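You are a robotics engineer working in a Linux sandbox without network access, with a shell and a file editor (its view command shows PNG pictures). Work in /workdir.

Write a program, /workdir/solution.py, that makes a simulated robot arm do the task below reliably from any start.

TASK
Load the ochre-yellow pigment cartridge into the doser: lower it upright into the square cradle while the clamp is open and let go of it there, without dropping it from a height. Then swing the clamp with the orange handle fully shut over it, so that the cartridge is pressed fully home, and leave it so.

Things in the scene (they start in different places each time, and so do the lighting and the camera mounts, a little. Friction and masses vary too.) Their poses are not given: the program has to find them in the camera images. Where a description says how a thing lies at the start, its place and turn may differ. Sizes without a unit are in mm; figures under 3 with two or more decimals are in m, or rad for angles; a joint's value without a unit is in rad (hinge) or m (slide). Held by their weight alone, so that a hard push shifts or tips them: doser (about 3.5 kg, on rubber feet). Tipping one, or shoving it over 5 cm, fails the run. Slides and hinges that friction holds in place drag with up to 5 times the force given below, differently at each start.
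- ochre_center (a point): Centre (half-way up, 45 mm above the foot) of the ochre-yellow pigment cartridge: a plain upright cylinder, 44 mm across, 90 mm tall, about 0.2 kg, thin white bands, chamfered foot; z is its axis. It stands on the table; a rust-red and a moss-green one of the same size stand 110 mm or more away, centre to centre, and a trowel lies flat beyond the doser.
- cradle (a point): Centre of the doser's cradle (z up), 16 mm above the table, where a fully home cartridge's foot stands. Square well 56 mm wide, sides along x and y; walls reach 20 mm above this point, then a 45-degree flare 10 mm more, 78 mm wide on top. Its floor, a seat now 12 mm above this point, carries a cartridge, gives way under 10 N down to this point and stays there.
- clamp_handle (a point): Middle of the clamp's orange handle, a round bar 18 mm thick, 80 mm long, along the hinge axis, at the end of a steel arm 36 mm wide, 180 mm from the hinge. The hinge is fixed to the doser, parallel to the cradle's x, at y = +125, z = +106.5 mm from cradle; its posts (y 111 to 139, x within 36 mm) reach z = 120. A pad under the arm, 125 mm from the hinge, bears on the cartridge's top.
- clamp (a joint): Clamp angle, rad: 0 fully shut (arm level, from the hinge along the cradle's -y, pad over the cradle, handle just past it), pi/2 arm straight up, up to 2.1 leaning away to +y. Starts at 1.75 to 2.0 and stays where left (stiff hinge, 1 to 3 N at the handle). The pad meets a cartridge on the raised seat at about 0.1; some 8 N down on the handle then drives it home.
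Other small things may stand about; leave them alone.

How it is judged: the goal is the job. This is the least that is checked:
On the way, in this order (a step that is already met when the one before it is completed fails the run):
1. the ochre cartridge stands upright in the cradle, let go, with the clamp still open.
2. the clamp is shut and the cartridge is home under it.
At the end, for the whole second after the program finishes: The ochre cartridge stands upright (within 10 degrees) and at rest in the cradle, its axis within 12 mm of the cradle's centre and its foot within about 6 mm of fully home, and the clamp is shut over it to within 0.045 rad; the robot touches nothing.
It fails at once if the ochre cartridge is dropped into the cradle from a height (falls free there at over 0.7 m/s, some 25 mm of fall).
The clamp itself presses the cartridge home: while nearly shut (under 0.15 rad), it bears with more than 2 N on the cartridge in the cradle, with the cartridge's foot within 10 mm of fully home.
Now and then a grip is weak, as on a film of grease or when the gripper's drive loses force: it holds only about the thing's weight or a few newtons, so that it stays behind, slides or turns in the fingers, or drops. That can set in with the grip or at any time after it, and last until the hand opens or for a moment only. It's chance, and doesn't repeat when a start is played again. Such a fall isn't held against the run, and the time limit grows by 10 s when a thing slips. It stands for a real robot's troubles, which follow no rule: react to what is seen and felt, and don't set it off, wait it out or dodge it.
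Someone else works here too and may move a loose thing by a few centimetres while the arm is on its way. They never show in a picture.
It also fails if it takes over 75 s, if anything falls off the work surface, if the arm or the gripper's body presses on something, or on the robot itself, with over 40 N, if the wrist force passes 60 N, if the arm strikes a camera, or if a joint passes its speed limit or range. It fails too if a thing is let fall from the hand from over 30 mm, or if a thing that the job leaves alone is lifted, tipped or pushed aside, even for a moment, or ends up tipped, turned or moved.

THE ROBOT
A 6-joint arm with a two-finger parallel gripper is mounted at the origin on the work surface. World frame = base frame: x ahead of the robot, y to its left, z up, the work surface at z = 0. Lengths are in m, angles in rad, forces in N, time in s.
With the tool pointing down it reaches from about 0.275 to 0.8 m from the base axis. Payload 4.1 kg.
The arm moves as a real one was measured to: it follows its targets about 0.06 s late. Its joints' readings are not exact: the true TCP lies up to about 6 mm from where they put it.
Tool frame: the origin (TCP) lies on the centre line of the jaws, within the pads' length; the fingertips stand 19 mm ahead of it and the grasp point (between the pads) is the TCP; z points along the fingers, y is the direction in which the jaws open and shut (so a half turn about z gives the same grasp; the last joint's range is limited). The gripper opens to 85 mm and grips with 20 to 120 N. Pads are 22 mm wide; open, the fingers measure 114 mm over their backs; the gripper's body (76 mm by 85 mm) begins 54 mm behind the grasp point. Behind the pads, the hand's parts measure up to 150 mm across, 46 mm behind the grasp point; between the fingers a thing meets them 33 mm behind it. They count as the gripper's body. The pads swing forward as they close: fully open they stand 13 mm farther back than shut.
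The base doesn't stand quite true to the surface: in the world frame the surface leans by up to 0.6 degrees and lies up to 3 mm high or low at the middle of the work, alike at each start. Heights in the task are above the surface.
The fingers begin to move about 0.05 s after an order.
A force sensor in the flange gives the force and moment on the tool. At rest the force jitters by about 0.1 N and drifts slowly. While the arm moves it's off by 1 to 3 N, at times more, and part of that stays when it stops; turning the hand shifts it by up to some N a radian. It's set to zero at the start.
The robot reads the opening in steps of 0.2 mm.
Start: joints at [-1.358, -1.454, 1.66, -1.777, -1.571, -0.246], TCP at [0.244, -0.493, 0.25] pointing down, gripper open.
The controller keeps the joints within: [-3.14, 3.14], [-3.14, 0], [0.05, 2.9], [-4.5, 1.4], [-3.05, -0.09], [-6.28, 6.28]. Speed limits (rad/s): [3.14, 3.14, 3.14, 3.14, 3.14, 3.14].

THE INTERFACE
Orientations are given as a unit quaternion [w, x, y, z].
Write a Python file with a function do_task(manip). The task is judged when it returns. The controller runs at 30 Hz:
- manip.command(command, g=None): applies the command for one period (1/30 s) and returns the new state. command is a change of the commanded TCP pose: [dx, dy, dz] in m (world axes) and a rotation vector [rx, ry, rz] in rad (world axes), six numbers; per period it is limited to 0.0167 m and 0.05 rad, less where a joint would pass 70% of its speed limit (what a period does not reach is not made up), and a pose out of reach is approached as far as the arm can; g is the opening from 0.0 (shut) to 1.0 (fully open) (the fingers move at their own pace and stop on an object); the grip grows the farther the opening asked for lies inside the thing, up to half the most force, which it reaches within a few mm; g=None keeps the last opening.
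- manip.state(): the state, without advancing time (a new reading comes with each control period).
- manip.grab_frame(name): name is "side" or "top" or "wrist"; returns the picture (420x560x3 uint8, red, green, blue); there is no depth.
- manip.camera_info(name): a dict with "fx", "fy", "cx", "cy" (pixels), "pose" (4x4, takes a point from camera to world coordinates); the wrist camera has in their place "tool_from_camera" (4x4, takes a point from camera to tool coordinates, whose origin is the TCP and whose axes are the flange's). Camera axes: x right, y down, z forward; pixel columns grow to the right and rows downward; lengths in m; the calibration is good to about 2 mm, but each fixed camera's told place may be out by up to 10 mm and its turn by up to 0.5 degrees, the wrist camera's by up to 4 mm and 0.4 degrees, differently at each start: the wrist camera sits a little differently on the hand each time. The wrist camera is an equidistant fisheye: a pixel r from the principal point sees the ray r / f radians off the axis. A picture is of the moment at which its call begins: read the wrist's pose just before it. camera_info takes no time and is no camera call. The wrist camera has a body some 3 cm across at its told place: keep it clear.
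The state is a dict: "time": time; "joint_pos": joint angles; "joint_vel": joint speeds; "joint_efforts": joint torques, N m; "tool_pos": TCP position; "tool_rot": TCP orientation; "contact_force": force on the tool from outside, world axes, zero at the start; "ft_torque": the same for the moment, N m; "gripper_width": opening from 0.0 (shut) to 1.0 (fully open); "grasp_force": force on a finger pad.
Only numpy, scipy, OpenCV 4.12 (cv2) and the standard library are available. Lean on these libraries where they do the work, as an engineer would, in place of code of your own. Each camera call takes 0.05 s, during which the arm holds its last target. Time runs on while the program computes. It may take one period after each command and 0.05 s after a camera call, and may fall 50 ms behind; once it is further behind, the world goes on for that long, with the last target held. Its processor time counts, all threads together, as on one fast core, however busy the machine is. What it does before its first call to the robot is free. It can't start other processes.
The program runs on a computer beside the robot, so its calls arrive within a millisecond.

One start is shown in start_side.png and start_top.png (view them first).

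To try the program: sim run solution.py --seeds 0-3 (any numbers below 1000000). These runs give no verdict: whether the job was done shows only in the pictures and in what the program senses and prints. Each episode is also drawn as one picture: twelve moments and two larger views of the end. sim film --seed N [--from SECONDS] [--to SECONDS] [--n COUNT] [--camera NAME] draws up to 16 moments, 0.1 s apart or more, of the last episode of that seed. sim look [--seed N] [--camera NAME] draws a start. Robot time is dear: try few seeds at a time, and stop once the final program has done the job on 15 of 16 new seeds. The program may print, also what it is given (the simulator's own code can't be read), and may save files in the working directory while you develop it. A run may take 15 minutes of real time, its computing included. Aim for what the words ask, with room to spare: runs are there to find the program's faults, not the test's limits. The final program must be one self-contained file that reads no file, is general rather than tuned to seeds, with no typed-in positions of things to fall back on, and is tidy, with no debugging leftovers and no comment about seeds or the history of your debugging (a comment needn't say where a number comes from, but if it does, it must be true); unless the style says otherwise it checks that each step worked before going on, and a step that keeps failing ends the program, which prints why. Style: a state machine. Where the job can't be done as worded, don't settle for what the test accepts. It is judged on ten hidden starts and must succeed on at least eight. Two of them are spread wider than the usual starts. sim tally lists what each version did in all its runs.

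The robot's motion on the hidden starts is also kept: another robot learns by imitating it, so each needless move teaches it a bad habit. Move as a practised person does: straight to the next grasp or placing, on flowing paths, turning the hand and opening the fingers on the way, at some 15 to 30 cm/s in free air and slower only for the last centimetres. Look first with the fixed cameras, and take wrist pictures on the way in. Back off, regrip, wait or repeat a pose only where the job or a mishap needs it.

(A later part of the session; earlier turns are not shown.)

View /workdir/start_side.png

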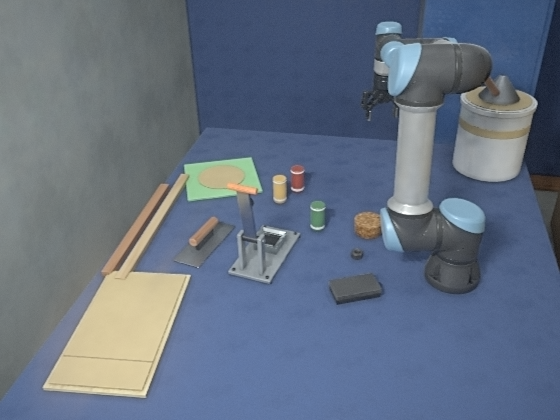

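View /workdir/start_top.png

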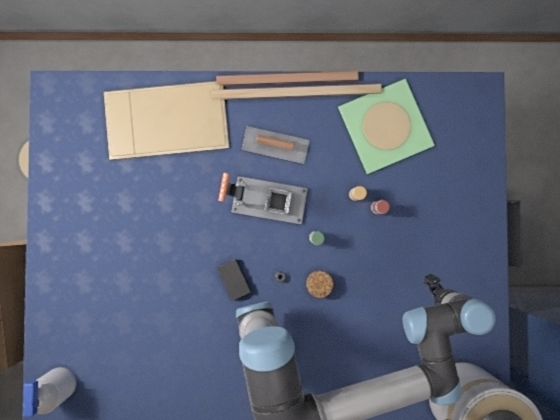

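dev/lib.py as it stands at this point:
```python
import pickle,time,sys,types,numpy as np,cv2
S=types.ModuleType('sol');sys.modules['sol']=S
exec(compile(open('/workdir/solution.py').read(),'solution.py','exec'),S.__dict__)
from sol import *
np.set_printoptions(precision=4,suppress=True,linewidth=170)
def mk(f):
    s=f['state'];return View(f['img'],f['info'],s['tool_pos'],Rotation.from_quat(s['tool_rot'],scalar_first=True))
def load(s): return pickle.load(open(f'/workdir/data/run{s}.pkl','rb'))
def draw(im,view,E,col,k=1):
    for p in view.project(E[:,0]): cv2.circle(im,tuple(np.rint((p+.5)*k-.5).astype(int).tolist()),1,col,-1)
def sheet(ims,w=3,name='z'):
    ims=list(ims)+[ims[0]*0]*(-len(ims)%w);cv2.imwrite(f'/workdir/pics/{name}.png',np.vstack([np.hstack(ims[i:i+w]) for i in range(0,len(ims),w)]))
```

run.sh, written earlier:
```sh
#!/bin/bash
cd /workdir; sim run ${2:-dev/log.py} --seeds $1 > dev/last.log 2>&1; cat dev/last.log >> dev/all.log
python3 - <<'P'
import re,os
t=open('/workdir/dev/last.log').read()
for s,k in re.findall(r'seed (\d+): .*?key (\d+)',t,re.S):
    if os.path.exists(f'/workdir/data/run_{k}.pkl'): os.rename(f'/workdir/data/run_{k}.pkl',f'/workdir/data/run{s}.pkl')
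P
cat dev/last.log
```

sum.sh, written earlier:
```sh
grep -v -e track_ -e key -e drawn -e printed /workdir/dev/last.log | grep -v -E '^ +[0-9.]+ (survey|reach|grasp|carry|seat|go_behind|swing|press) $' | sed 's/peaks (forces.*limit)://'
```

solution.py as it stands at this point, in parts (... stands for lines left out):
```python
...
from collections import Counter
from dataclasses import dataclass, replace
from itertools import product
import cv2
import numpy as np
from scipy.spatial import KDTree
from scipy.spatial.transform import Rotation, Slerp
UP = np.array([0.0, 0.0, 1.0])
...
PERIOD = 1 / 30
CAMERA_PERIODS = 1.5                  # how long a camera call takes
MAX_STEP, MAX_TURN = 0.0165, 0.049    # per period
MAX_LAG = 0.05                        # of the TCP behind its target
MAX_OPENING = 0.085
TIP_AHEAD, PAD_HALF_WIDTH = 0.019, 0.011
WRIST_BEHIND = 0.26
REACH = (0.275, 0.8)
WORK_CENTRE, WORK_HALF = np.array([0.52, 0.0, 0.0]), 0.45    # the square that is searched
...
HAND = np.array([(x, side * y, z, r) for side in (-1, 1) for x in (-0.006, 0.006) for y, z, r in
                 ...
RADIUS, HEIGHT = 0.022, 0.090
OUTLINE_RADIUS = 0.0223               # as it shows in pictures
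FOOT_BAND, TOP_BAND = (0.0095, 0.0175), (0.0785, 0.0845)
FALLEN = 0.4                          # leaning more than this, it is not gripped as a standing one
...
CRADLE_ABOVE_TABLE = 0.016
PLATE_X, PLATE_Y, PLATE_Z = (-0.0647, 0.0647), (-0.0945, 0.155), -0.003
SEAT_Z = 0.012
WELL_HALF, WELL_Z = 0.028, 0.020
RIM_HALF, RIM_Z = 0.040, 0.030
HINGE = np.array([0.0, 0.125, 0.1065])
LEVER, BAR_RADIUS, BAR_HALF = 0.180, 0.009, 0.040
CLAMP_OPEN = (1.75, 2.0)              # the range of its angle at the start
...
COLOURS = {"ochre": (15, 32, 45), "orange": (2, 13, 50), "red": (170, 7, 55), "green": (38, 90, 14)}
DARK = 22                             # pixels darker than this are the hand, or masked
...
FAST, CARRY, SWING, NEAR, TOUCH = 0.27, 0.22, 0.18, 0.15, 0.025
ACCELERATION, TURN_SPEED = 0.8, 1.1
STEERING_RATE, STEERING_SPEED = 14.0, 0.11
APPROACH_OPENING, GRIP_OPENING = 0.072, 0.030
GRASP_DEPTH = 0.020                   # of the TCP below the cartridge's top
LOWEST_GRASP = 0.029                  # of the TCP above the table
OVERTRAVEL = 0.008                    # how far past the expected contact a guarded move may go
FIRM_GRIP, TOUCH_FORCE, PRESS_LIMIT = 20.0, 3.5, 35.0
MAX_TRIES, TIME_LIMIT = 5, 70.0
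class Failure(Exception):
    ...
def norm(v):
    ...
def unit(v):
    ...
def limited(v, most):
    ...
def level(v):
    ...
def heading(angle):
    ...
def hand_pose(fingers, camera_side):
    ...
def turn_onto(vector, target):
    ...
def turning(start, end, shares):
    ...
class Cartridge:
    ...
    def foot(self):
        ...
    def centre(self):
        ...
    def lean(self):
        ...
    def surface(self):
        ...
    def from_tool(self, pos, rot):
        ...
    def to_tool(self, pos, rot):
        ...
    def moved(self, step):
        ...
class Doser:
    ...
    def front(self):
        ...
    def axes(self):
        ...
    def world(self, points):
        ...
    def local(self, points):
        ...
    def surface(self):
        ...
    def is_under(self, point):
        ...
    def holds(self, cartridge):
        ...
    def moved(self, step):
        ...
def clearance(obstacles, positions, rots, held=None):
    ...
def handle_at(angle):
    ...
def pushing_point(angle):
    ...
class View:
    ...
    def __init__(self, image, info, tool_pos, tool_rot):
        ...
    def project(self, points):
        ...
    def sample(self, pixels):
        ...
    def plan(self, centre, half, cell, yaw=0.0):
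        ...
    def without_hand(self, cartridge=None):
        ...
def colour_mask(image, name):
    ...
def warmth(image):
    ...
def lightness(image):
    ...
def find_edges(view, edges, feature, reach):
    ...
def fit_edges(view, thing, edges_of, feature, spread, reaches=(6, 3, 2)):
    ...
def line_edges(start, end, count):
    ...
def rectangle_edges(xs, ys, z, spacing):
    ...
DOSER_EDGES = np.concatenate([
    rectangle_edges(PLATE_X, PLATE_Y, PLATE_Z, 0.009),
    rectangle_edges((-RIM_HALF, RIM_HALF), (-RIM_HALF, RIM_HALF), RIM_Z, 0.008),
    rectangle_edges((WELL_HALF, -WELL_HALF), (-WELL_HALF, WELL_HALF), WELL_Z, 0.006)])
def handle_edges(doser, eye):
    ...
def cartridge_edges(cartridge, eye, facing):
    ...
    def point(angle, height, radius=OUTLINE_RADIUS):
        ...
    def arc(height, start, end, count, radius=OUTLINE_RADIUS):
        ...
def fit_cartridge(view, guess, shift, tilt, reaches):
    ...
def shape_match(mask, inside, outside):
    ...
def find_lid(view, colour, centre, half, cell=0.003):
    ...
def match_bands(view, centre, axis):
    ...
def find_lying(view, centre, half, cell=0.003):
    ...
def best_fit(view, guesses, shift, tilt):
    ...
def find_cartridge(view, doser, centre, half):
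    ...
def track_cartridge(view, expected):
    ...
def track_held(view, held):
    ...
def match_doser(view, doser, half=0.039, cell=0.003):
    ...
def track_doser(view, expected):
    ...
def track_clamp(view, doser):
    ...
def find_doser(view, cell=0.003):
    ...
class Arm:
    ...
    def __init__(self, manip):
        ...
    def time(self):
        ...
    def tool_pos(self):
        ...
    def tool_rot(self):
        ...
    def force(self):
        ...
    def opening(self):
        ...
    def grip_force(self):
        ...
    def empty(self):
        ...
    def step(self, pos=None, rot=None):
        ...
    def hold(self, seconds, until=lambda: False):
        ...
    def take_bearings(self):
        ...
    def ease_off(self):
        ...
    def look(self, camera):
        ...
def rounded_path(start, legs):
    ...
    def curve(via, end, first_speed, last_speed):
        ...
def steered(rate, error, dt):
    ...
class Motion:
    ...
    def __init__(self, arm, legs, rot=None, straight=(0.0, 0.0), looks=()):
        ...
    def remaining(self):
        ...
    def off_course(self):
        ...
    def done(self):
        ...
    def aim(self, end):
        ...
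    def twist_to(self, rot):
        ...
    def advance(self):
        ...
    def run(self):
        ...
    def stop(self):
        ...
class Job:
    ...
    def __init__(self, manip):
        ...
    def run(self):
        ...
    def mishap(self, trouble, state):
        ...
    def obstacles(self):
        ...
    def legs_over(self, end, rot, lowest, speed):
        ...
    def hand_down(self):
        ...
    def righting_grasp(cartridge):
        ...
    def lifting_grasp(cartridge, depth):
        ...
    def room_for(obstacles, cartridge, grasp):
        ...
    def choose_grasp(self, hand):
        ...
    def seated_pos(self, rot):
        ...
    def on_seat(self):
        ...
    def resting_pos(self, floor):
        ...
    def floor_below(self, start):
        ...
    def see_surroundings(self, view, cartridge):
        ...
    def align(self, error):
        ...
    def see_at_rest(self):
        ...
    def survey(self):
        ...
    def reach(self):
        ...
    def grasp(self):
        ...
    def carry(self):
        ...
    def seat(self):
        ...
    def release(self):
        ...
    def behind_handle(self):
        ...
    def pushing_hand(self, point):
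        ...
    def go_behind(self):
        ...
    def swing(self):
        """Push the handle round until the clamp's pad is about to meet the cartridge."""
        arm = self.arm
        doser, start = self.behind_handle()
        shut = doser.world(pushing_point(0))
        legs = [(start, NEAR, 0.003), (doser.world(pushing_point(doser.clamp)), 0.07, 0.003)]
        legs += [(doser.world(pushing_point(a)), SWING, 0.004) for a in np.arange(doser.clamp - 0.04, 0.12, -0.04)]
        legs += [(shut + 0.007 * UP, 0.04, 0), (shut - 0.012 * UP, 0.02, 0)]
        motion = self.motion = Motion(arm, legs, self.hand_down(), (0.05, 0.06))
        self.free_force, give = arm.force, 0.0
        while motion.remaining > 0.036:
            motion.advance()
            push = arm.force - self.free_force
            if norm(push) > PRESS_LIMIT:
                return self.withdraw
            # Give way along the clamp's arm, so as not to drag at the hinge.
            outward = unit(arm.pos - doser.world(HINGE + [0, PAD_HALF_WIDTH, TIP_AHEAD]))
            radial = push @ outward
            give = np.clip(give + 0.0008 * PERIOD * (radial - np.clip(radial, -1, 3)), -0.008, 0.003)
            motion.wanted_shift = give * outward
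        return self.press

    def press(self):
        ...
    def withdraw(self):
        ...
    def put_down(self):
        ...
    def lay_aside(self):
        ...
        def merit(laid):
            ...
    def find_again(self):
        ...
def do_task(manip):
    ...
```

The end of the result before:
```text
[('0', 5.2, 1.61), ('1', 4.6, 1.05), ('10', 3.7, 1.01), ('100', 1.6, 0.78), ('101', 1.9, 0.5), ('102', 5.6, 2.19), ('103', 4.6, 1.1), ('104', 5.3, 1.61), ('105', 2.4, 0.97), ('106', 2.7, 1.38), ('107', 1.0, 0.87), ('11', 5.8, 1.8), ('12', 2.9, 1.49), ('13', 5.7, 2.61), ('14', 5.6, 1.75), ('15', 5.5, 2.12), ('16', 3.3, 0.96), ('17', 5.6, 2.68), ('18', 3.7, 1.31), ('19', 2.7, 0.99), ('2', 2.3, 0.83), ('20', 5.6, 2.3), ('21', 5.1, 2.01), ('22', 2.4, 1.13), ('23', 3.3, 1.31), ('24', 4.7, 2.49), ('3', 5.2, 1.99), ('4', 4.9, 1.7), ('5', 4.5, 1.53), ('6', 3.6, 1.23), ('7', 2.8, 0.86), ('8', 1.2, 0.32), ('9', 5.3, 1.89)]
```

```bash
cd /workdir; sed -i 's/np.clip(radial, -1, 3)/np.clip(radial, 0, 3)/' solution.py
echo "topple 0 0 47 1.0 0 0" > dev/fault.txt; dev/run.sh 25-26 dev/fault.py >/dev/null; bash dev/sum.sh | grep -v find_cartridge
echo "drop 0.9 0.35 47" > dev/fault.txt; dev/run.sh 27-30 dev/fault.py >/dev/null; bash dev/sum.sh
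```

```bash
cd /workdir; sed -n '1,125p' solution.py; sed -n '/^class Arm/,/^# -* the job/p' solution.py
```

```text
seed 25: ran (25.61 s, 0.46 s of it while the program computed)
   {'wrist_N': 21.39, 'joint_speed': 0.45}
     6.33 find_again 
    9.3 s: there is no room to stand the cartridge up where it lies; next: lay_aside.
     9.26 lay_aside 
     11.19 put_down 
     12.04 find_again 
     18.57 release dz [0.     0.     0.0029] F [-1.3 -1.8  8.7]
     23.65 withdraw dz -0.0032 felt True give [-0.     -0.0003  0.0001]
    Done: the cartridge is home and the clamp is shut.
seed 26: ran (29.12 s, 0.68 s of it while the program computed)
   {'wrist_N': 21.8, 'joint_speed': 0.5}
     6.06 find_again 
    10.7 s: there is no room to stand the cartridge up where it lies; next: lay_aside.
     10.66 lay_aside 
     12.66 put_down 
     13.51 find_again 
    14.9 s: the cartridge lies otherwise than it seemed; next: reach.
     21.76 release dz [-0.0001  0.      0.0025] F [-1.4 -3.7  9.3]
     27.18 withdraw dz -0.0045 felt True give [ 0.0004 -0.0029  0.0005]
    Done: the cartridge is home and the clamp is shut.
2 run
seed 27: ran (28.33 s, 0.75 s of it while the program computed)
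   {'wrist_N': 26.11, 'joint_speed': 0.44}; upsets: ['ochre was moved 32 mm at 1.6 s']
     4.74 release dz [-0.0005  0.0009  0.016 ] F [ 0.  -2.3 -2.3]
    5.8 s: the cartridge does not stand in the cradle; next: find_again.
     5.79 find_again 
         find_cartridge C[0.5691 0.1526 0.0621] [0.08 0.99 0.13]
         find_cartridge C[0.5693 0.1526 0.0624] [0.07 0.99 0.13]
    8.6 s: there is no room to stand the cartridge up where it lies; next: lay_aside.
     8.57 lay_aside 
     10.11 put_down 
     10.86 find_again 
         find_cartridge C[ 0.5715 -0.0321  0.0204] [0.45 0.89 0.02]
         find_cartridge C[ 0.5742 -0.0336  0.0206] [0.45 0.89 0.02]
         find_cartridge C[ 0.5723 -0.0333  0.0208] [0.45 0.89 0.01]
    15.8 s: the cartridge is slipping; next: put_down.
     15.82 put_down 
     17.18 find_again 
         find_cartridge C[ 0.5733 -0.0247  0.0203] [ 0.45  0.89 -0.01]
         find_cartridge C[ 0.5732 -0.0247  0.0203] [ 0.45  0.89 -0.01]
     21.22 release dz [-0.0001  0.0001  0.0032] F [-2.  -1.4  9.5]
     26.40 withdraw dz -0.0014 felt True give [-0.     -0.0003  0.0001]
    Done: the cartridge is home and the clamp is shut.
seed 28: ran (6.74 s, 0.49 s of it while the program computed)
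   {'wrist_N': 6.81, 'joint_speed': 0.44}
    4.3 s: the cartridge dropped out of the fingers; next: find_again.
     4.29 find_again 
         find_cartridge C[ 0.4258 -0.0975  0.0336] [-0.98  0.18  0.  ]
         find_cartridge None
         find_cartridge C[ 0.4176 -0.1293  0.0209] [-0.97  0.23  0.  ]
         find_cartridge C[ 0.4177 -0.1291  0.0209] [-0.97  0.23  0.01]
    Gave up: there is no room for the fingers round the cartridge.
seed 29: ran (17.03 s, 0.4 s of it while the program computed)
   {'wrist_N': 27.34, 'joint_speed': 0.37}
    4.2 s: the cartridge dropped out of the fingers; next: find_again.
     4.25 find_again 
         find_cartridge C[ 0.5278 -0.2896  0.0947] [ 0.01 -0.04  1.  ]
         find_cartridge C[ 0.5284 -0.2861  0.0954] [ 0.01 -0.01  1.  ]
         find_cartridge C[ 0.5302 -0.28    0.0959] [ 0.03 -0.    1.  ]
         find_cartridge C[ 0.53   -0.2807  0.095 ] [ 0.01 -0.    1.  ]
     9.97 release dz [-0.0001  0.0001  0.0036] F [-0.6  0.2  9.3]
     15.15 withdraw dz -0.0040 felt True give [-0.0001 -0.0006  0.0001]
    Done: the cartridge is home and the clamp is shut.
seed 30: ran (11.77 s, 0.09 s of it while the program computed)
   {'wrist_N': 31.17, 'joint_speed': 0.29}
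     4.64 release dz [-0.0005  0.0001 -0.0076] F [ 1.1 -1.   1.7]
     9.89 withdraw dz -0.0039 felt True give [ 0.0002 -0.0026  0.0005]
    Done: the cartridge is home and the clamp is shut.
4 run
```

```text
"""Load the ochre cartridge into the doser's cradle and shut the clamp over it.

The top camera gives the layout, the wrist camera refines it on the way in, and
the force sensor tells when the cartridge is seated and when the clamp is shut.
The job is a state machine (class Job). Units are m, rad, N and s.
"""
from collections import Counter
from dataclasses import dataclass, replace
from itertools import product

import cv2
import numpy as np
from scipy.spatial import KDTree
from scipy.spatial.transform import Rotation, Slerp

UP = np.array([0.0, 0.0, 1.0])

# Robot.
PERIOD = 1 / 30
CAMERA_PERIODS = 1.5                  # how long a camera call takes
MAX_STEP, MAX_TURN = 0.0165, 0.049    # per period
MAX_LAG = 0.05                        # of the TCP behind its target
MAX_OPENING = 0.085
TIP_AHEAD, PAD_HALF_WIDTH = 0.019, 0.011
WRIST_BEHIND = 0.26
REACH = (0.275, 0.8)
WORK_CENTRE, WORK_HALF = np.array([0.52, 0.0, 0.0]), 0.45    # the square that is searched
# The open hand as balls (x, y, z, radius) in the tool frame: fingers, body, wrist, camera.
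HAND = np.array([(x, side * y, z, r) for side in (-1, 1) for x in (-0.006, 0.006) for y, z, r in
                 ((0.043, 0.006, 0.009), (0.043, -0.008, 0.009), (0.046, -0.024, 0.012), (0.056, -0.048, 0.019))]
                + [(0, 0, -0.09, 0.045), (0, 0, -0.14, 0.045), (0, 0, -0.19, 0.05), (0, 0, -WRIST_BEHIND, 0.09),
                   (0.085, 0, -0.125, 0.022)])

# Cartridge. Heights are above its foot.
RADIUS, HEIGHT = 0.022, 0.090
OUTLINE_RADIUS = 0.0223               # as it shows in pictures
FOOT_BAND, TOP_BAND = (0.0095, 0.0175), (0.0785, 0.0845)
FALLEN = 0.4                          # leaning more than this, it is not gripped as a standing one

# Doser, in the cradle's frame.
CRADLE_ABOVE_TABLE = 0.016
PLATE_X, PLATE_Y, PLATE_Z = (-0.0647, 0.0647), (-0.0945, 0.155), -0.003
SEAT_Z = 0.012
WELL_HALF, WELL_Z = 0.028, 0.020
RIM_HALF, RIM_Z = 0.040, 0.030
HINGE = np.array([0.0, 0.125, 0.1065])
LEVER, BAR_RADIUS, BAR_HALF = 0.180, 0.009, 0.040
CLAMP_OPEN = (1.75, 2.0)              # the range of its angle at the start

# Hue range (OpenCV's 0..180, wrapping round) and least saturation.
COLOURS = {"ochre": (15, 32, 45), "orange": (2, 13, 50), "red": (170, 7, 55), "green": (38, 90, 14)}
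DARK = 22                             # pixels darker than this are the hand, or masked

# Motion and handling.
FAST, CARRY, SWING, NEAR, TOUCH = 0.27, 0.22, 0.18, 0.15, 0.025
ACCELERATION, TURN_SPEED = 0.8, 1.1
STEERING_RATE, STEERING_SPEED = 14.0, 0.11
APPROACH_OPENING, GRIP_OPENING = 0.072, 0.030
GRASP_DEPTH = 0.020                   # of the TCP below the cartridge's top
LOWEST_GRASP = 0.029                  # of the TCP above the table
OVERTRAVEL = 0.008                    # how far past the expected contact a guarded move may go
FIRM_GRIP, TOUCH_FORCE, PRESS_LIMIT = 20.0, 3.5, 35.0
MAX_TRIES, TIME_LIMIT = 5, 70.0


class Failure(Exception):
    """The job cannot go on; the message says why."""


# --------------------------------------------------------------------------- geometry

def norm(v):
    return np.linalg.norm(v, axis=-1)


def unit(v):
    return v / norm(v)[..., None]


def limited(v, most):
    return v * min(1.0, most / max(norm(v), 1e-12))


def level(v):
    """The horizontal part of a vector."""
    return v * [1.0, 1.0, 0.0]


def heading(angle):
    return np.array([np.cos(angle), np.sin(angle), 0.0])


def hand_pose(fingers, camera_side):
    """The tool's orientation, from the way its fingers point and the side its camera is on."""
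    return Rotation.from_matrix(np.column_stack([camera_side, np.cross(fingers, camera_side), fingers]))


def turn_onto(vector, target):
    return Rotation.align_vectors([target], [vector])[0]


def turning(start, end, shares):
    """The hand's orientations at shares of the way from start to end.

    Tilt and yaw change separately, and the yaw never passes the point opposite
    its rest direction, so that the last joint cannot wind up to its limit.
    """
    rest = hand_pose(-UP, heading(-np.pi / 2))
    tilts = [turn_onto(UP, -rot.apply(UP)) for rot in (start, end)]
    yaws = [(tilt.inv() * rot * rest.inv()).as_rotvec() for tilt, rot in zip(tilts, (start, end))]
    weights = np.column_stack([1 - shares, shares])
    tilting = Rotation.from_rotvec(weights @ [tilt.as_rotvec() for tilt in tilts])
    return tilting * Rotation.from_rotvec(weights @ yaws) * rest


@dataclass
class Cartridge:
    top: np.ndarray
    axis: np.ndarray    # from foot to top

    @property
    def foot(self):
        return self.top - HEIGHT * self.axis

    @property
class Arm:
    """The robot, with the pose last asked of it."""

    def __init__(self, manip):
        self.manip = manip
        self.state = manip.state()
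        self.pos, self.rot = self.tool_pos, self.tool_rot
        self.wanted_opening = MAX_OPENING

    @property
    def time(self):
        return self.state["time"]

    @property
    def tool_pos(self):
        return np.array(self.state["tool_pos"])

    @property
    def tool_rot(self):
        return Rotation.from_quat(self.state["tool_rot"], scalar_first=True)

    @property
    def force(self):
        return np.array(self.state["contact_force"])

    @property
    def opening(self):
        return self.state["gripper_width"] * MAX_OPENING

    @property
    def grip_force(self):
        return self.state["grasp_force"]

    @property
    def empty(self):
        return self.opening < 2 * RADIUS - 0.008

    def step(self, pos=None, rot=None):
        """One control period towards a pose; what is not given is held."""
        move = np.zeros(3) if pos is None else limited(pos - self.pos, MAX_STEP)
        turn = np.zeros(3) if rot is None else limited((rot * self.rot.inv()).as_rotvec(), MAX_TURN)
        self.state = self.manip.command([*move, *turn], self.wanted_opening / MAX_OPENING)
        self.pos, self.rot = self.pos + move, Rotation.from_rotvec(turn) * self.rot
        if norm(self.tool_pos - self.pos) > MAX_LAG:
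            raise Failure("the arm does not follow its path")

    def hold(self, seconds, until=lambda: False):
        """Stand still; returns whether the condition came true in time."""
        for _ in range(round(seconds / PERIOD)):
            self.step()
            if until():
                return True
        return False

    def take_bearings(self):
        """At rest: forget any part of past commands that the controller did not carry out."""
        self.pos, self.rot = self.tool_pos, self.tool_rot

    def ease_off(self):
        """Take back what was commanded beyond a contact."""
        self.step(self.tool_pos)

    def look(self, camera):
        self.state = self.manip.state()
        return View(self.manip.grab_frame(camera), self.manip.camera_info(camera), self.tool_pos, self.tool_rot)


def rounded_path(start, legs):
    """Points about a millimetre apart along the legs, with the speed allowed at each.

    A leg is (point, speed, rounding); rounding is how far from the point the
    path may bend into the next leg.
    """
    points, speeds = [start], [legs[0][1]]

    def curve(via, end, first_speed, last_speed):
        begin = points[-1]
        length = norm(via - begin) + norm(end - via)
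        if length > 1e-5:
            u = np.linspace(0, 1, int(length / 0.001) + 3)[1:, None]
            points.extend((1 - u) ** 2 * begin + 2 * u * (1 - u) * via + u ** 2 * end)
            speeds.extend(first_speed + (last_speed - first_speed) * u[:, 0])

    for (corner, speed, rounding), (following, next_speed, next_rounding) in zip(legs, [*legs[1:], legs[-1]]):
        entry = corner + limited(points[-1] - corner, rounding)
        curve((points[-1] + entry) / 2, entry, speed, speed)
        room = norm(following - corner) * rounding / (rounding + next_rounding + 1e-9)
        curve(corner, corner + limited(following - corner, min(rounding, room)), speed, next_speed)
    return np.array(points), np.array(speeds)


def steered(rate, error, dt):
    """The next rate of a critically damped approach to a target that is error away."""
    return (rate + STEERING_RATE ** 2 * error * dt) / (1 + STEERING_RATE * dt) ** 2


class Motion:
    """A flowing move along legs, which can be steered and paused under way.

    The hand turns to rot on the way, but not within the distances `straight`
    of the start and the end. Pictures are due at the distances `looks` from the end.
    """

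    def __init__(self, arm, legs, rot=None, straight=(0.0, 0.0), looks=()):
        self.arm, self.looks = arm, sorted(looks)
        self.points, speeds = rounded_path(arm.pos, legs)
        steps = np.diff(self.points, axis=0)
        lengths = norm(steps)
        self.arc = np.append(0, np.cumsum(lengths))
        self.length = self.arc[-1]

        first, last = np.array(straight) * min(1.0, 0.7 * self.length / (sum(straight) + 1e-9))
        u = np.clip((self.arc - first) / (self.length - first - last), 0, 1)
        rots = turning(arm.rot, arm.rot if rot is None else rot, u * u * (3 - 2 * u))

        # Speed is capped by the legs, the bends and the turning, then by acceleration both ways.
        bend = np.pad(norm(np.diff(unit(steps), axis=0)) / lengths[1:], 1)
        turn_rate = np.append(0, (rots[1:] * rots[:-1].inv()).magnitude() / lengths)
        squared = np.min([speeds ** 2, ACCELERATION / (bend + 1e-9), (TURN_SPEED / (turn_rate + 1e-9)) ** 2], axis=0)
        squared[[0, -1]] = 0
        gain = 2 * ACCELERATION * self.arc
        squared = np.minimum.accumulate(squared - gain) + gain
        squared = np.minimum.accumulate((squared + gain)[::-1])[::-1] - gain
        speeds = np.sqrt(np.maximum(squared, 1e-8))
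        self.times = np.append(0, np.cumsum(2 * lengths / (speeds[:-1] + speeds[1:])))
        self.rot_at = Slerp(self.times, rots)

        self.time, self.owed = 0.0, 0.0
        self.pace, self.paused = 1.0, False
        self.shift, self.shift_rate, self.wanted_shift = np.zeros((3, 3))
        self.twist = self.twist_rate = self.wanted_twist = 0.0

    @property
    def remaining(self):
        return self.length - np.interp(self.time, self.times, self.arc)

    @property
    def off_course(self):
        """How far the fingertips still have to be steered."""
        return norm(self.wanted_shift - self.shift) + MAX_OPENING / 2 * abs(self.wanted_twist - self.twist)

    @property
    def done(self):
        return self.time >= self.times[-1] and self.off_course < 0.001

    def aim(self, end):
        """Steer the rest of the path so that it ends at another point."""
        self.wanted_shift = end - self.points[-1]

    def twist_to(self, rot):
        """Turn the hand about the vertical as well, so that it ends in another orientation."""
        self.wanted_twist = (rot * self.rot_at(self.times[-1]).inv()).as_rotvec()[2]

    def advance(self):
        """Go on by one period. Returns a wrist view if one was due, else None.

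        The arm holds its target during a camera call, so the steps before and
        after it are made longer to keep the hand going.
        """
        due = bool(self.looks) and self.remaining < self.looks[-1]
        lead = CAMERA_PERIODS / 2 if due else 0.0
        dt, self.owed = (1 + self.owed + lead) * PERIOD, lead
        self.pace += 0.4 * ((not self.paused) - self.pace)
        self.time = min(self.time + self.pace * dt, self.times[-1])
        self.shift_rate = limited(steered(self.shift_rate, self.wanted_shift - self.shift, dt), STEERING_SPEED)
        self.twist_rate = np.clip(steered(self.twist_rate, self.wanted_twist - self.twist, dt), -TURN_SPEED, TURN_SPEED)
        self.shift, self.twist = self.shift + self.shift_rate * dt, self.twist + self.twist_rate * dt
        pos = [np.interp(self.time, self.times, values) for values in self.points.T]
        self.arm.step(pos + self.shift, Rotation.from_rotvec(self.twist * UP) * self.rot_at(self.time))
        if not due:
            return None
        self.looks = [mark for mark in self.looks if mark < self.remaining]
        return self.arm.look("wrist")

    def run(self):
        while not self.done:
            self.advance()

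    def stop(self):
        self.paused, self.looks = True, []
        self.wanted_shift, self.wanted_twist = self.shift, self.twist
        while self.pace > 0.1:
            self.advance()


# --------------------------------------------------------------------------- the job
```

```bash
cd /workdir/dev; python3 - <<'E'
from lib import *
F=load(28)['frames'];sheet([F[i]['img'][...,::-1] for i in(0,-4,-1)],3)
v=mk(F[0]);print([find_lid(v,c,WORK_CENTRE+.09*UP,.45) for c in('ochre','red','green')],find_doser(v))
for s in load(30)['states']:
    if 3.7<s['time']<4.7: print(round(s['time'],2),s['tool_pos'][2].round(4),s['contact_force'].round(1),round(s['grasp_force']))
E
```

View /workdir/pics/z.png

```text
[array([ 0.478, -0.225,  0.09 ]), array([ 0.613, -0.225,  0.09 ]), array([ 0.448, -0.156,  0.09 ])] Doser(cradle=array([ 0.484, -0.007,  0.016]), yaw=np.float64(-0.2728426157762522), clamp=np.float64(1.8042105308142637))
3.73 0.1339 [ 1.2  0.9 -0.5] 61
3.76 0.1378 [ 2.1  0.4 -1.4] 61
3.79 0.141 [ 2.6 -0.1 -0.9] 61
3.83 0.1436 [ 5.6 -1.  -0.7] 61
3.91 0.1469 [ 7.3 -1.1 -2. ] 61
3.94 0.1471 [ 0.8 -0.1 -0. ] 61
3.98 0.1469 [-0.1  1.  -1.1] 61
4.01 0.1465 [ 0.7 -0.1 -1. ] 61
4.04 0.1458 [-0.1 -0.  -0.7] 61
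4.08 0.1449 [ 0.3 -0.6 -1.2] 61
4.11 0.1436 [-0.6  0.2 -1.8] 61
4.14 0.1418 [-0.7  0.1 -0.6] 61
4.17 0.1393 [ 2.  -0.4  1.1] 61
4.26 0.1324 [2.  0.1 3.3] 0
4.29 0.129 [0.6 0.3 2.2] 0
4.33 0.1243 [ 0.6  1.2 -0. ] 0
4.36 0.1202 [-0.9  1.4 -0.5] 0
4.39 0.117 [-0.8  0.7  0.1] 0
4.42 0.1146 [0.4 0.2 0.3] 0
4.46 0.1127 [ 0.8 -0.3  0.4] 0
4.49 0.1109 [ 1.  -0.4  0.6] 0
4.53 0.1091 [-0.5 -0.   1. ] 0
4.56 0.1075 [-1.6 -0.4  8.9] 63
4.64 0.1054 [1.6 0.2 1.7] 60
4.67 0.1062 [ 0.4  0.7 -0.7] 61
```

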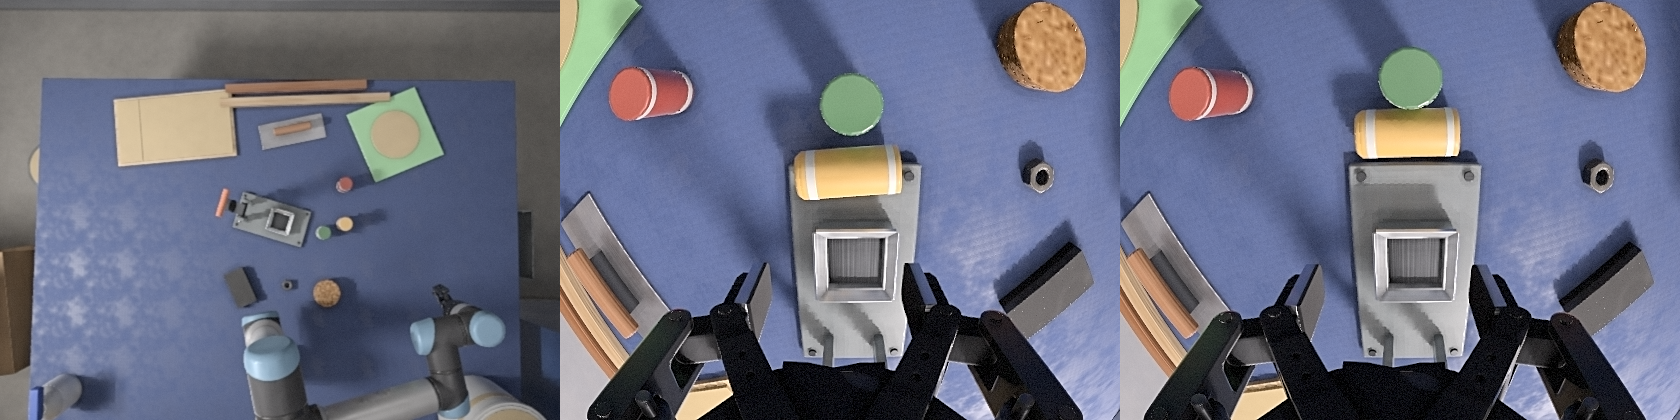

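```bash
cd /workdir; sim run solution.py --seeds 200-207 | sed 's/peaks (forces.*limit)://' | grep -v printed
```

```text
seed 200: ran (11.9 s, 0.08 s of it while the program computed)
   {'wrist_N': 26.55, 'joint_speed': 0.48}
    Done: the cartridge is home and the clamp is shut.
seed 201: ran (11.97 s, 0.07 s of it while the program computed)
   {'wrist_N': 27.57, 'joint_speed': 0.31}
    Done: the cartridge is home and the clamp is shut.
seed 202: ran (12.55 s, 0.08 s of it while the program computed)
   {'wrist_N': 21.1, 'joint_speed': 0.26}
    Done: the cartridge is home and the clamp is shut.
seed 203: ran (11.99 s, 0.07 s of it while the program computed)
   {'wrist_N': 27.81, 'joint_speed': 0.57}; upsets: ['ochre was moved 23 mm at 1.1 s']
    Done: the cartridge is home and the clamp is shut.
seed 204: ran (12.43 s, 0.07 s of it while the program computed)
   {'wrist_N': 31.25, 'joint_speed': 0.4}
    Done: the cartridge is home and the clamp is shut.
seed 205: ran (12.28 s, 0.07 s of it while the program computed)
   {'wrist_N': 19.68, 'joint_speed': 0.37}; upsets: ['ochre was moved 21 mm at 1.4 s']
    Done: the cartridge is home and the clamp is shut.
seed 206: ran (11.92 s, 0.07 s of it while the program computed)
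   {'wrist_N': 23.41, 'joint_speed': 0.39}; upsets: ['ochre was moved 22 mm at 1.7 s']
    Done: the cartridge is home and the clamp is shut.
seed 207: ran (12.28 s, 0.07 s of it while the program computed)
   {'wrist_N': 16.64, 'joint_speed': 0.46}; upsets: ['ochre was moved 16 mm at 0.6 s']
    Done: the cartridge is home and the clamp is shut.
seed 200 drawn, picture: /workdir/pics/film_73_200.png
seed 201 drawn, picture: /workdir/pics/film_73_201.png
seed 202 drawn, picture: /workdir/pics/film_73_202.png
seed 203 drawn, picture: /workdir/pics/film_73_203.png
seed 204 drawn, picture: /workdir/pics/film_73_204.png
seed 205 drawn, picture: /workdir/pics/film_73_205.png
seed 206 drawn, picture: /workdir/pics/film_73_206.png
seed 207 drawn, picture: /workdir/pics/film_73_207.png
8 run
```

```bash
cd /workdir; sim run solution.py --seeds 208-215 | sed 's/peaks (forces.*limit)://' | grep -v -e printed -e drawn; python3 - <<'E'
import cv2,glob,numpy as np
for n,r in(('z',range(200,208)),('z2',range(208,216))):
    ims=[]
    for s in r:
        im=cv2.imread(sorted(glob.glob(f'/workdir/pics/film_*_{s}.png'))[-1])
        c=lambda a:cv2.resize(a,(330,330),interpolation=cv2.INTER_CUBIC)
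        t=np.hstack([c(im[60:210,80:230]),c(im[510:660,980:1130]),c(im[760:1060,150:450])]);cv2.putText(t,str(s),(5,20),0,.7,(0,255,255),2);ims.append(t)
    cv2.imwrite(f'/workdir/pics/{n}.png',np.vstack([np.hstack(ims[i:i+2]) for i in range(0,8,2)]))
E
```

View /workdir/pics/z.png

View /workdir/pics/z2.png

```text
seed 208: ran (12.29 s, 0.07 s of it while the program computed)
   {'wrist_N': 19.66, 'joint_speed': 0.46}
    Done: the cartridge is home and the clamp is shut.
seed 209: ran (11.95 s, 0.08 s of it while the program computed)
   {'wrist_N': 18.51, 'joint_speed': 0.42}
    Done: the cartridge is home and the clamp is shut.
seed 210: ran (12.33 s, 0.08 s of it while the program computed)
   {'wrist_N': 31.04, 'joint_speed': 0.29}; upsets: ['ochre was moved 23 mm at 1.7 s']
    Done: the cartridge is home and the clamp is shut.
seed 211: ran (11.92 s, 0.07 s of it while the program computed)
   {'wrist_N': 19.74, 'joint_speed': 0.29}; upsets: ['ochre was moved 22 mm at 1.8 s']
    Done: the cartridge is home and the clamp is shut.
seed 212: ran (14.7 s, 0.22 s of it while the program computed)
   {'wrist_N': 22.48, 'joint_speed': 0.29}
    3.6 s: the cartridge is slipping; next: put_down.
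    Done: the cartridge is home and the clamp is shut.
seed 213: ran (13.12 s, 0.07 s of it while the program computed)
   {'wrist_N': 16.4, 'joint_speed': 0.39}
    Done: the cartridge is home and the clamp is shut.
seed 214: ran (12.17 s, 0.07 s of it while the program computed)
   {'wrist_N': 17.02, 'joint_speed': 0.27}; upsets: ['ochre was moved 24 mm at 1.6 s']
    Done: the cartridge is home and the clamp is shut.
seed 215: ran (12.4 s, 0.07 s of it while the program computed)
   {'wrist_N': 26.95, 'joint_speed': 0.31}; upsets: ['ochre was moved 25 mm at 0.9 s']
    Done: the cartridge is home and the clamp is shut.
8 run
```

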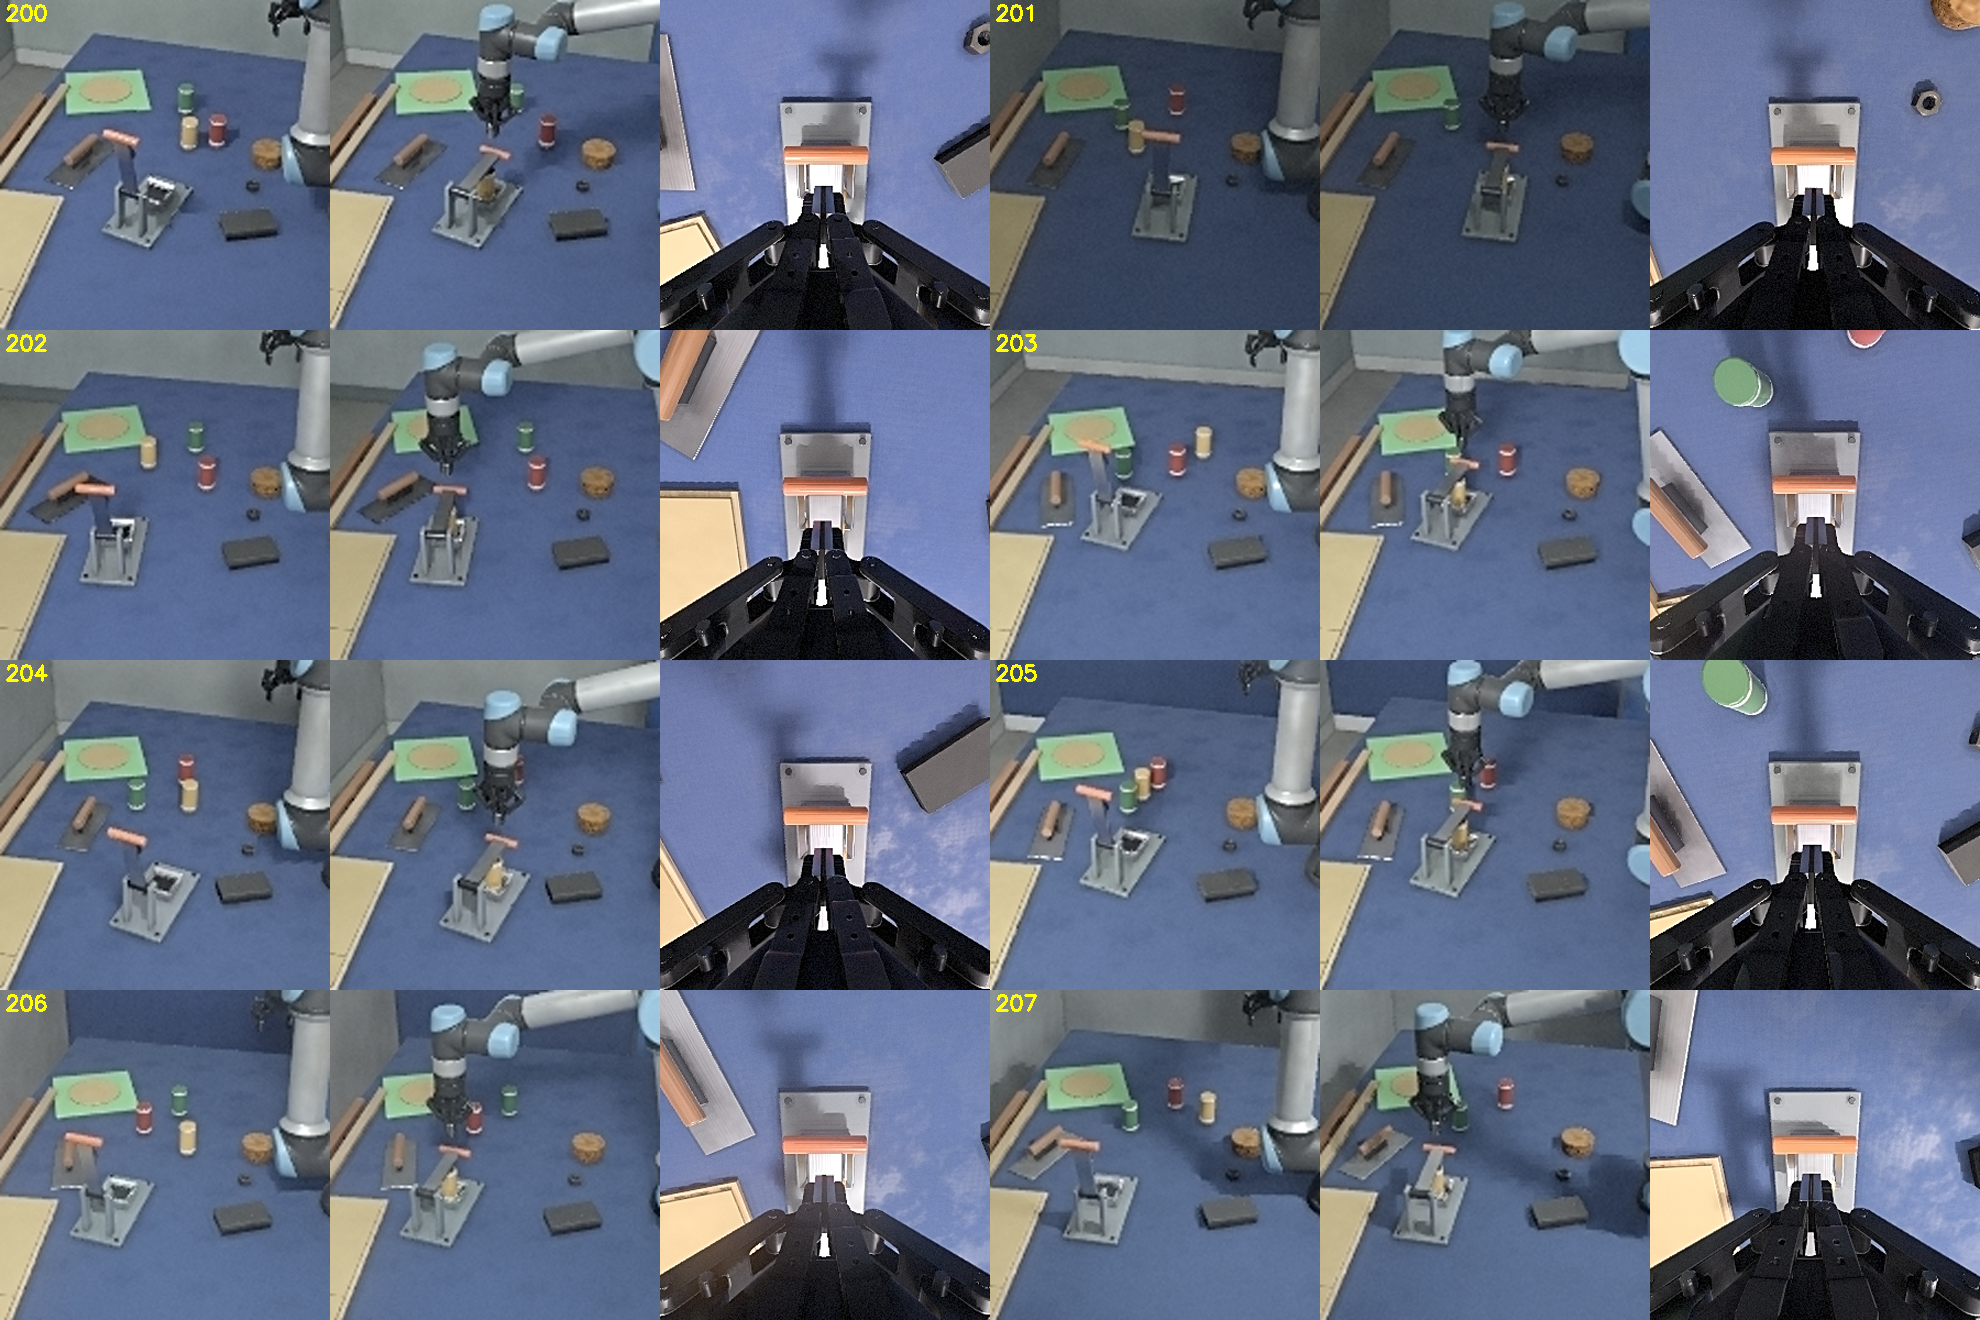

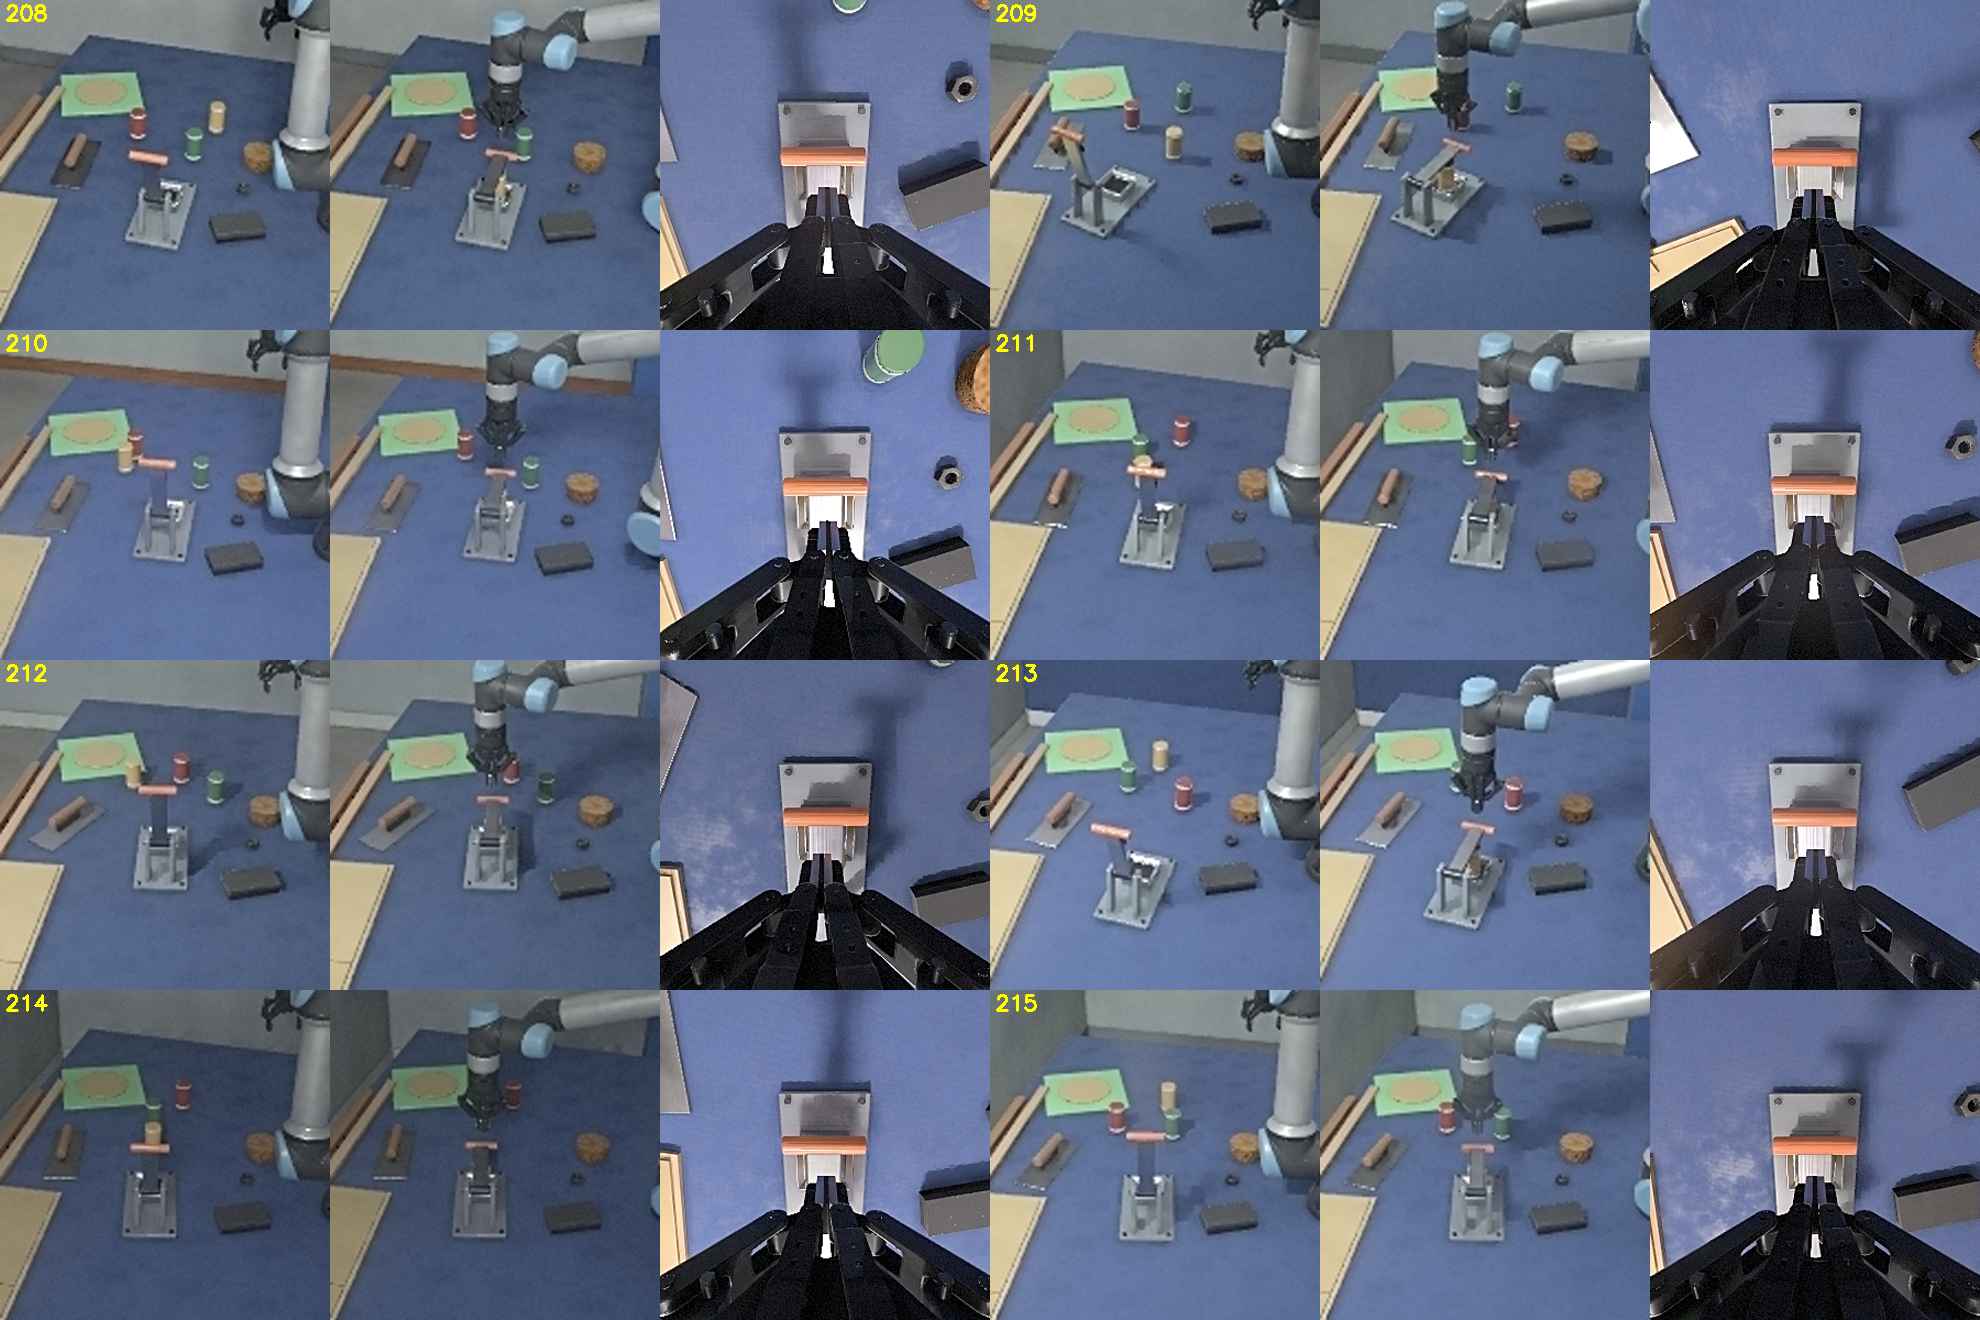

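```bash
cd /workdir; grep -n -i -E "print\(|seed|open\(|pickle|debug|todo" solution.py; python3 - <<'E'
import ast,re
s=open('solution.py').read();t=ast.parse(s)
names={n.name for n in ast.walk(t) if isinstance(n,(ast.FunctionDef,ast.ClassDef))}|set(re.findall(r'\b[A-Z][A-Z_]{2,}\b',s))
print('used once:',[n for n in names if len(re.findall(r'\b'+n+r'\b',s))<2])
E
sim tally | tail -8
```

```text
760:            print("Done: the cartridge is home and the clamp is shut.")
762:            print(f"Gave up: {failure}.")
766:        print(f"{self.arm.time:.1f} s: {trouble}; next: {state.__name__}.")
used once: ['do_task', 'MORPH_CLOSE', 'RETR_EXTERNAL', 'CHAIN_APPROX_NONE', 'INTER_LINEAR']
version 1, dev/cap.py: 1 runs, on seeds 0; peak wrist force 0 N, highest fall 0 mm, largest shift of a thing to be left alone 0 mm
version 2, dev/cap.py: 12 runs, on seeds 0-11; peak wrist force 0 N, highest fall 0 mm, largest shift of a thing to be left alone 0 mm
version 3, dev/ex.py: 1 runs, on seeds 0; peak wrist force 5 N, highest fall 0 mm, largest shift of a thing to be left alone 0 mm
version 4, dev/log.py: 10 runs, on seeds 0-7; peak wrist force 41 N, highest fall 0 mm, largest shift of a thing to be left alone 0 mm
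version 5, dev/log.py: 13 runs, on seeds 2,6,13,100-107; peak wrist force 61 N, highest fall 0 mm, largest shift of a thing to be left alone 5 mm
version 6, dev/fault.py: 15 runs, on seeds 8-19; peak wrist force 53 N, highest fall 86 mm, largest shift of a thing to be left alone 135 mm
version 7, dev/fault.py: 13 runs, on seeds 16,19-30; peak wrist force 31 N, highest fall 82 mm, largest shift of a thing to be left alone 19 mm
version 8, solution.py as it stands: 16 runs, on seeds 200-215; peak wrist force 31 N, highest fall 10 mm, largest shift of a thing to be left alone 0 mm
```

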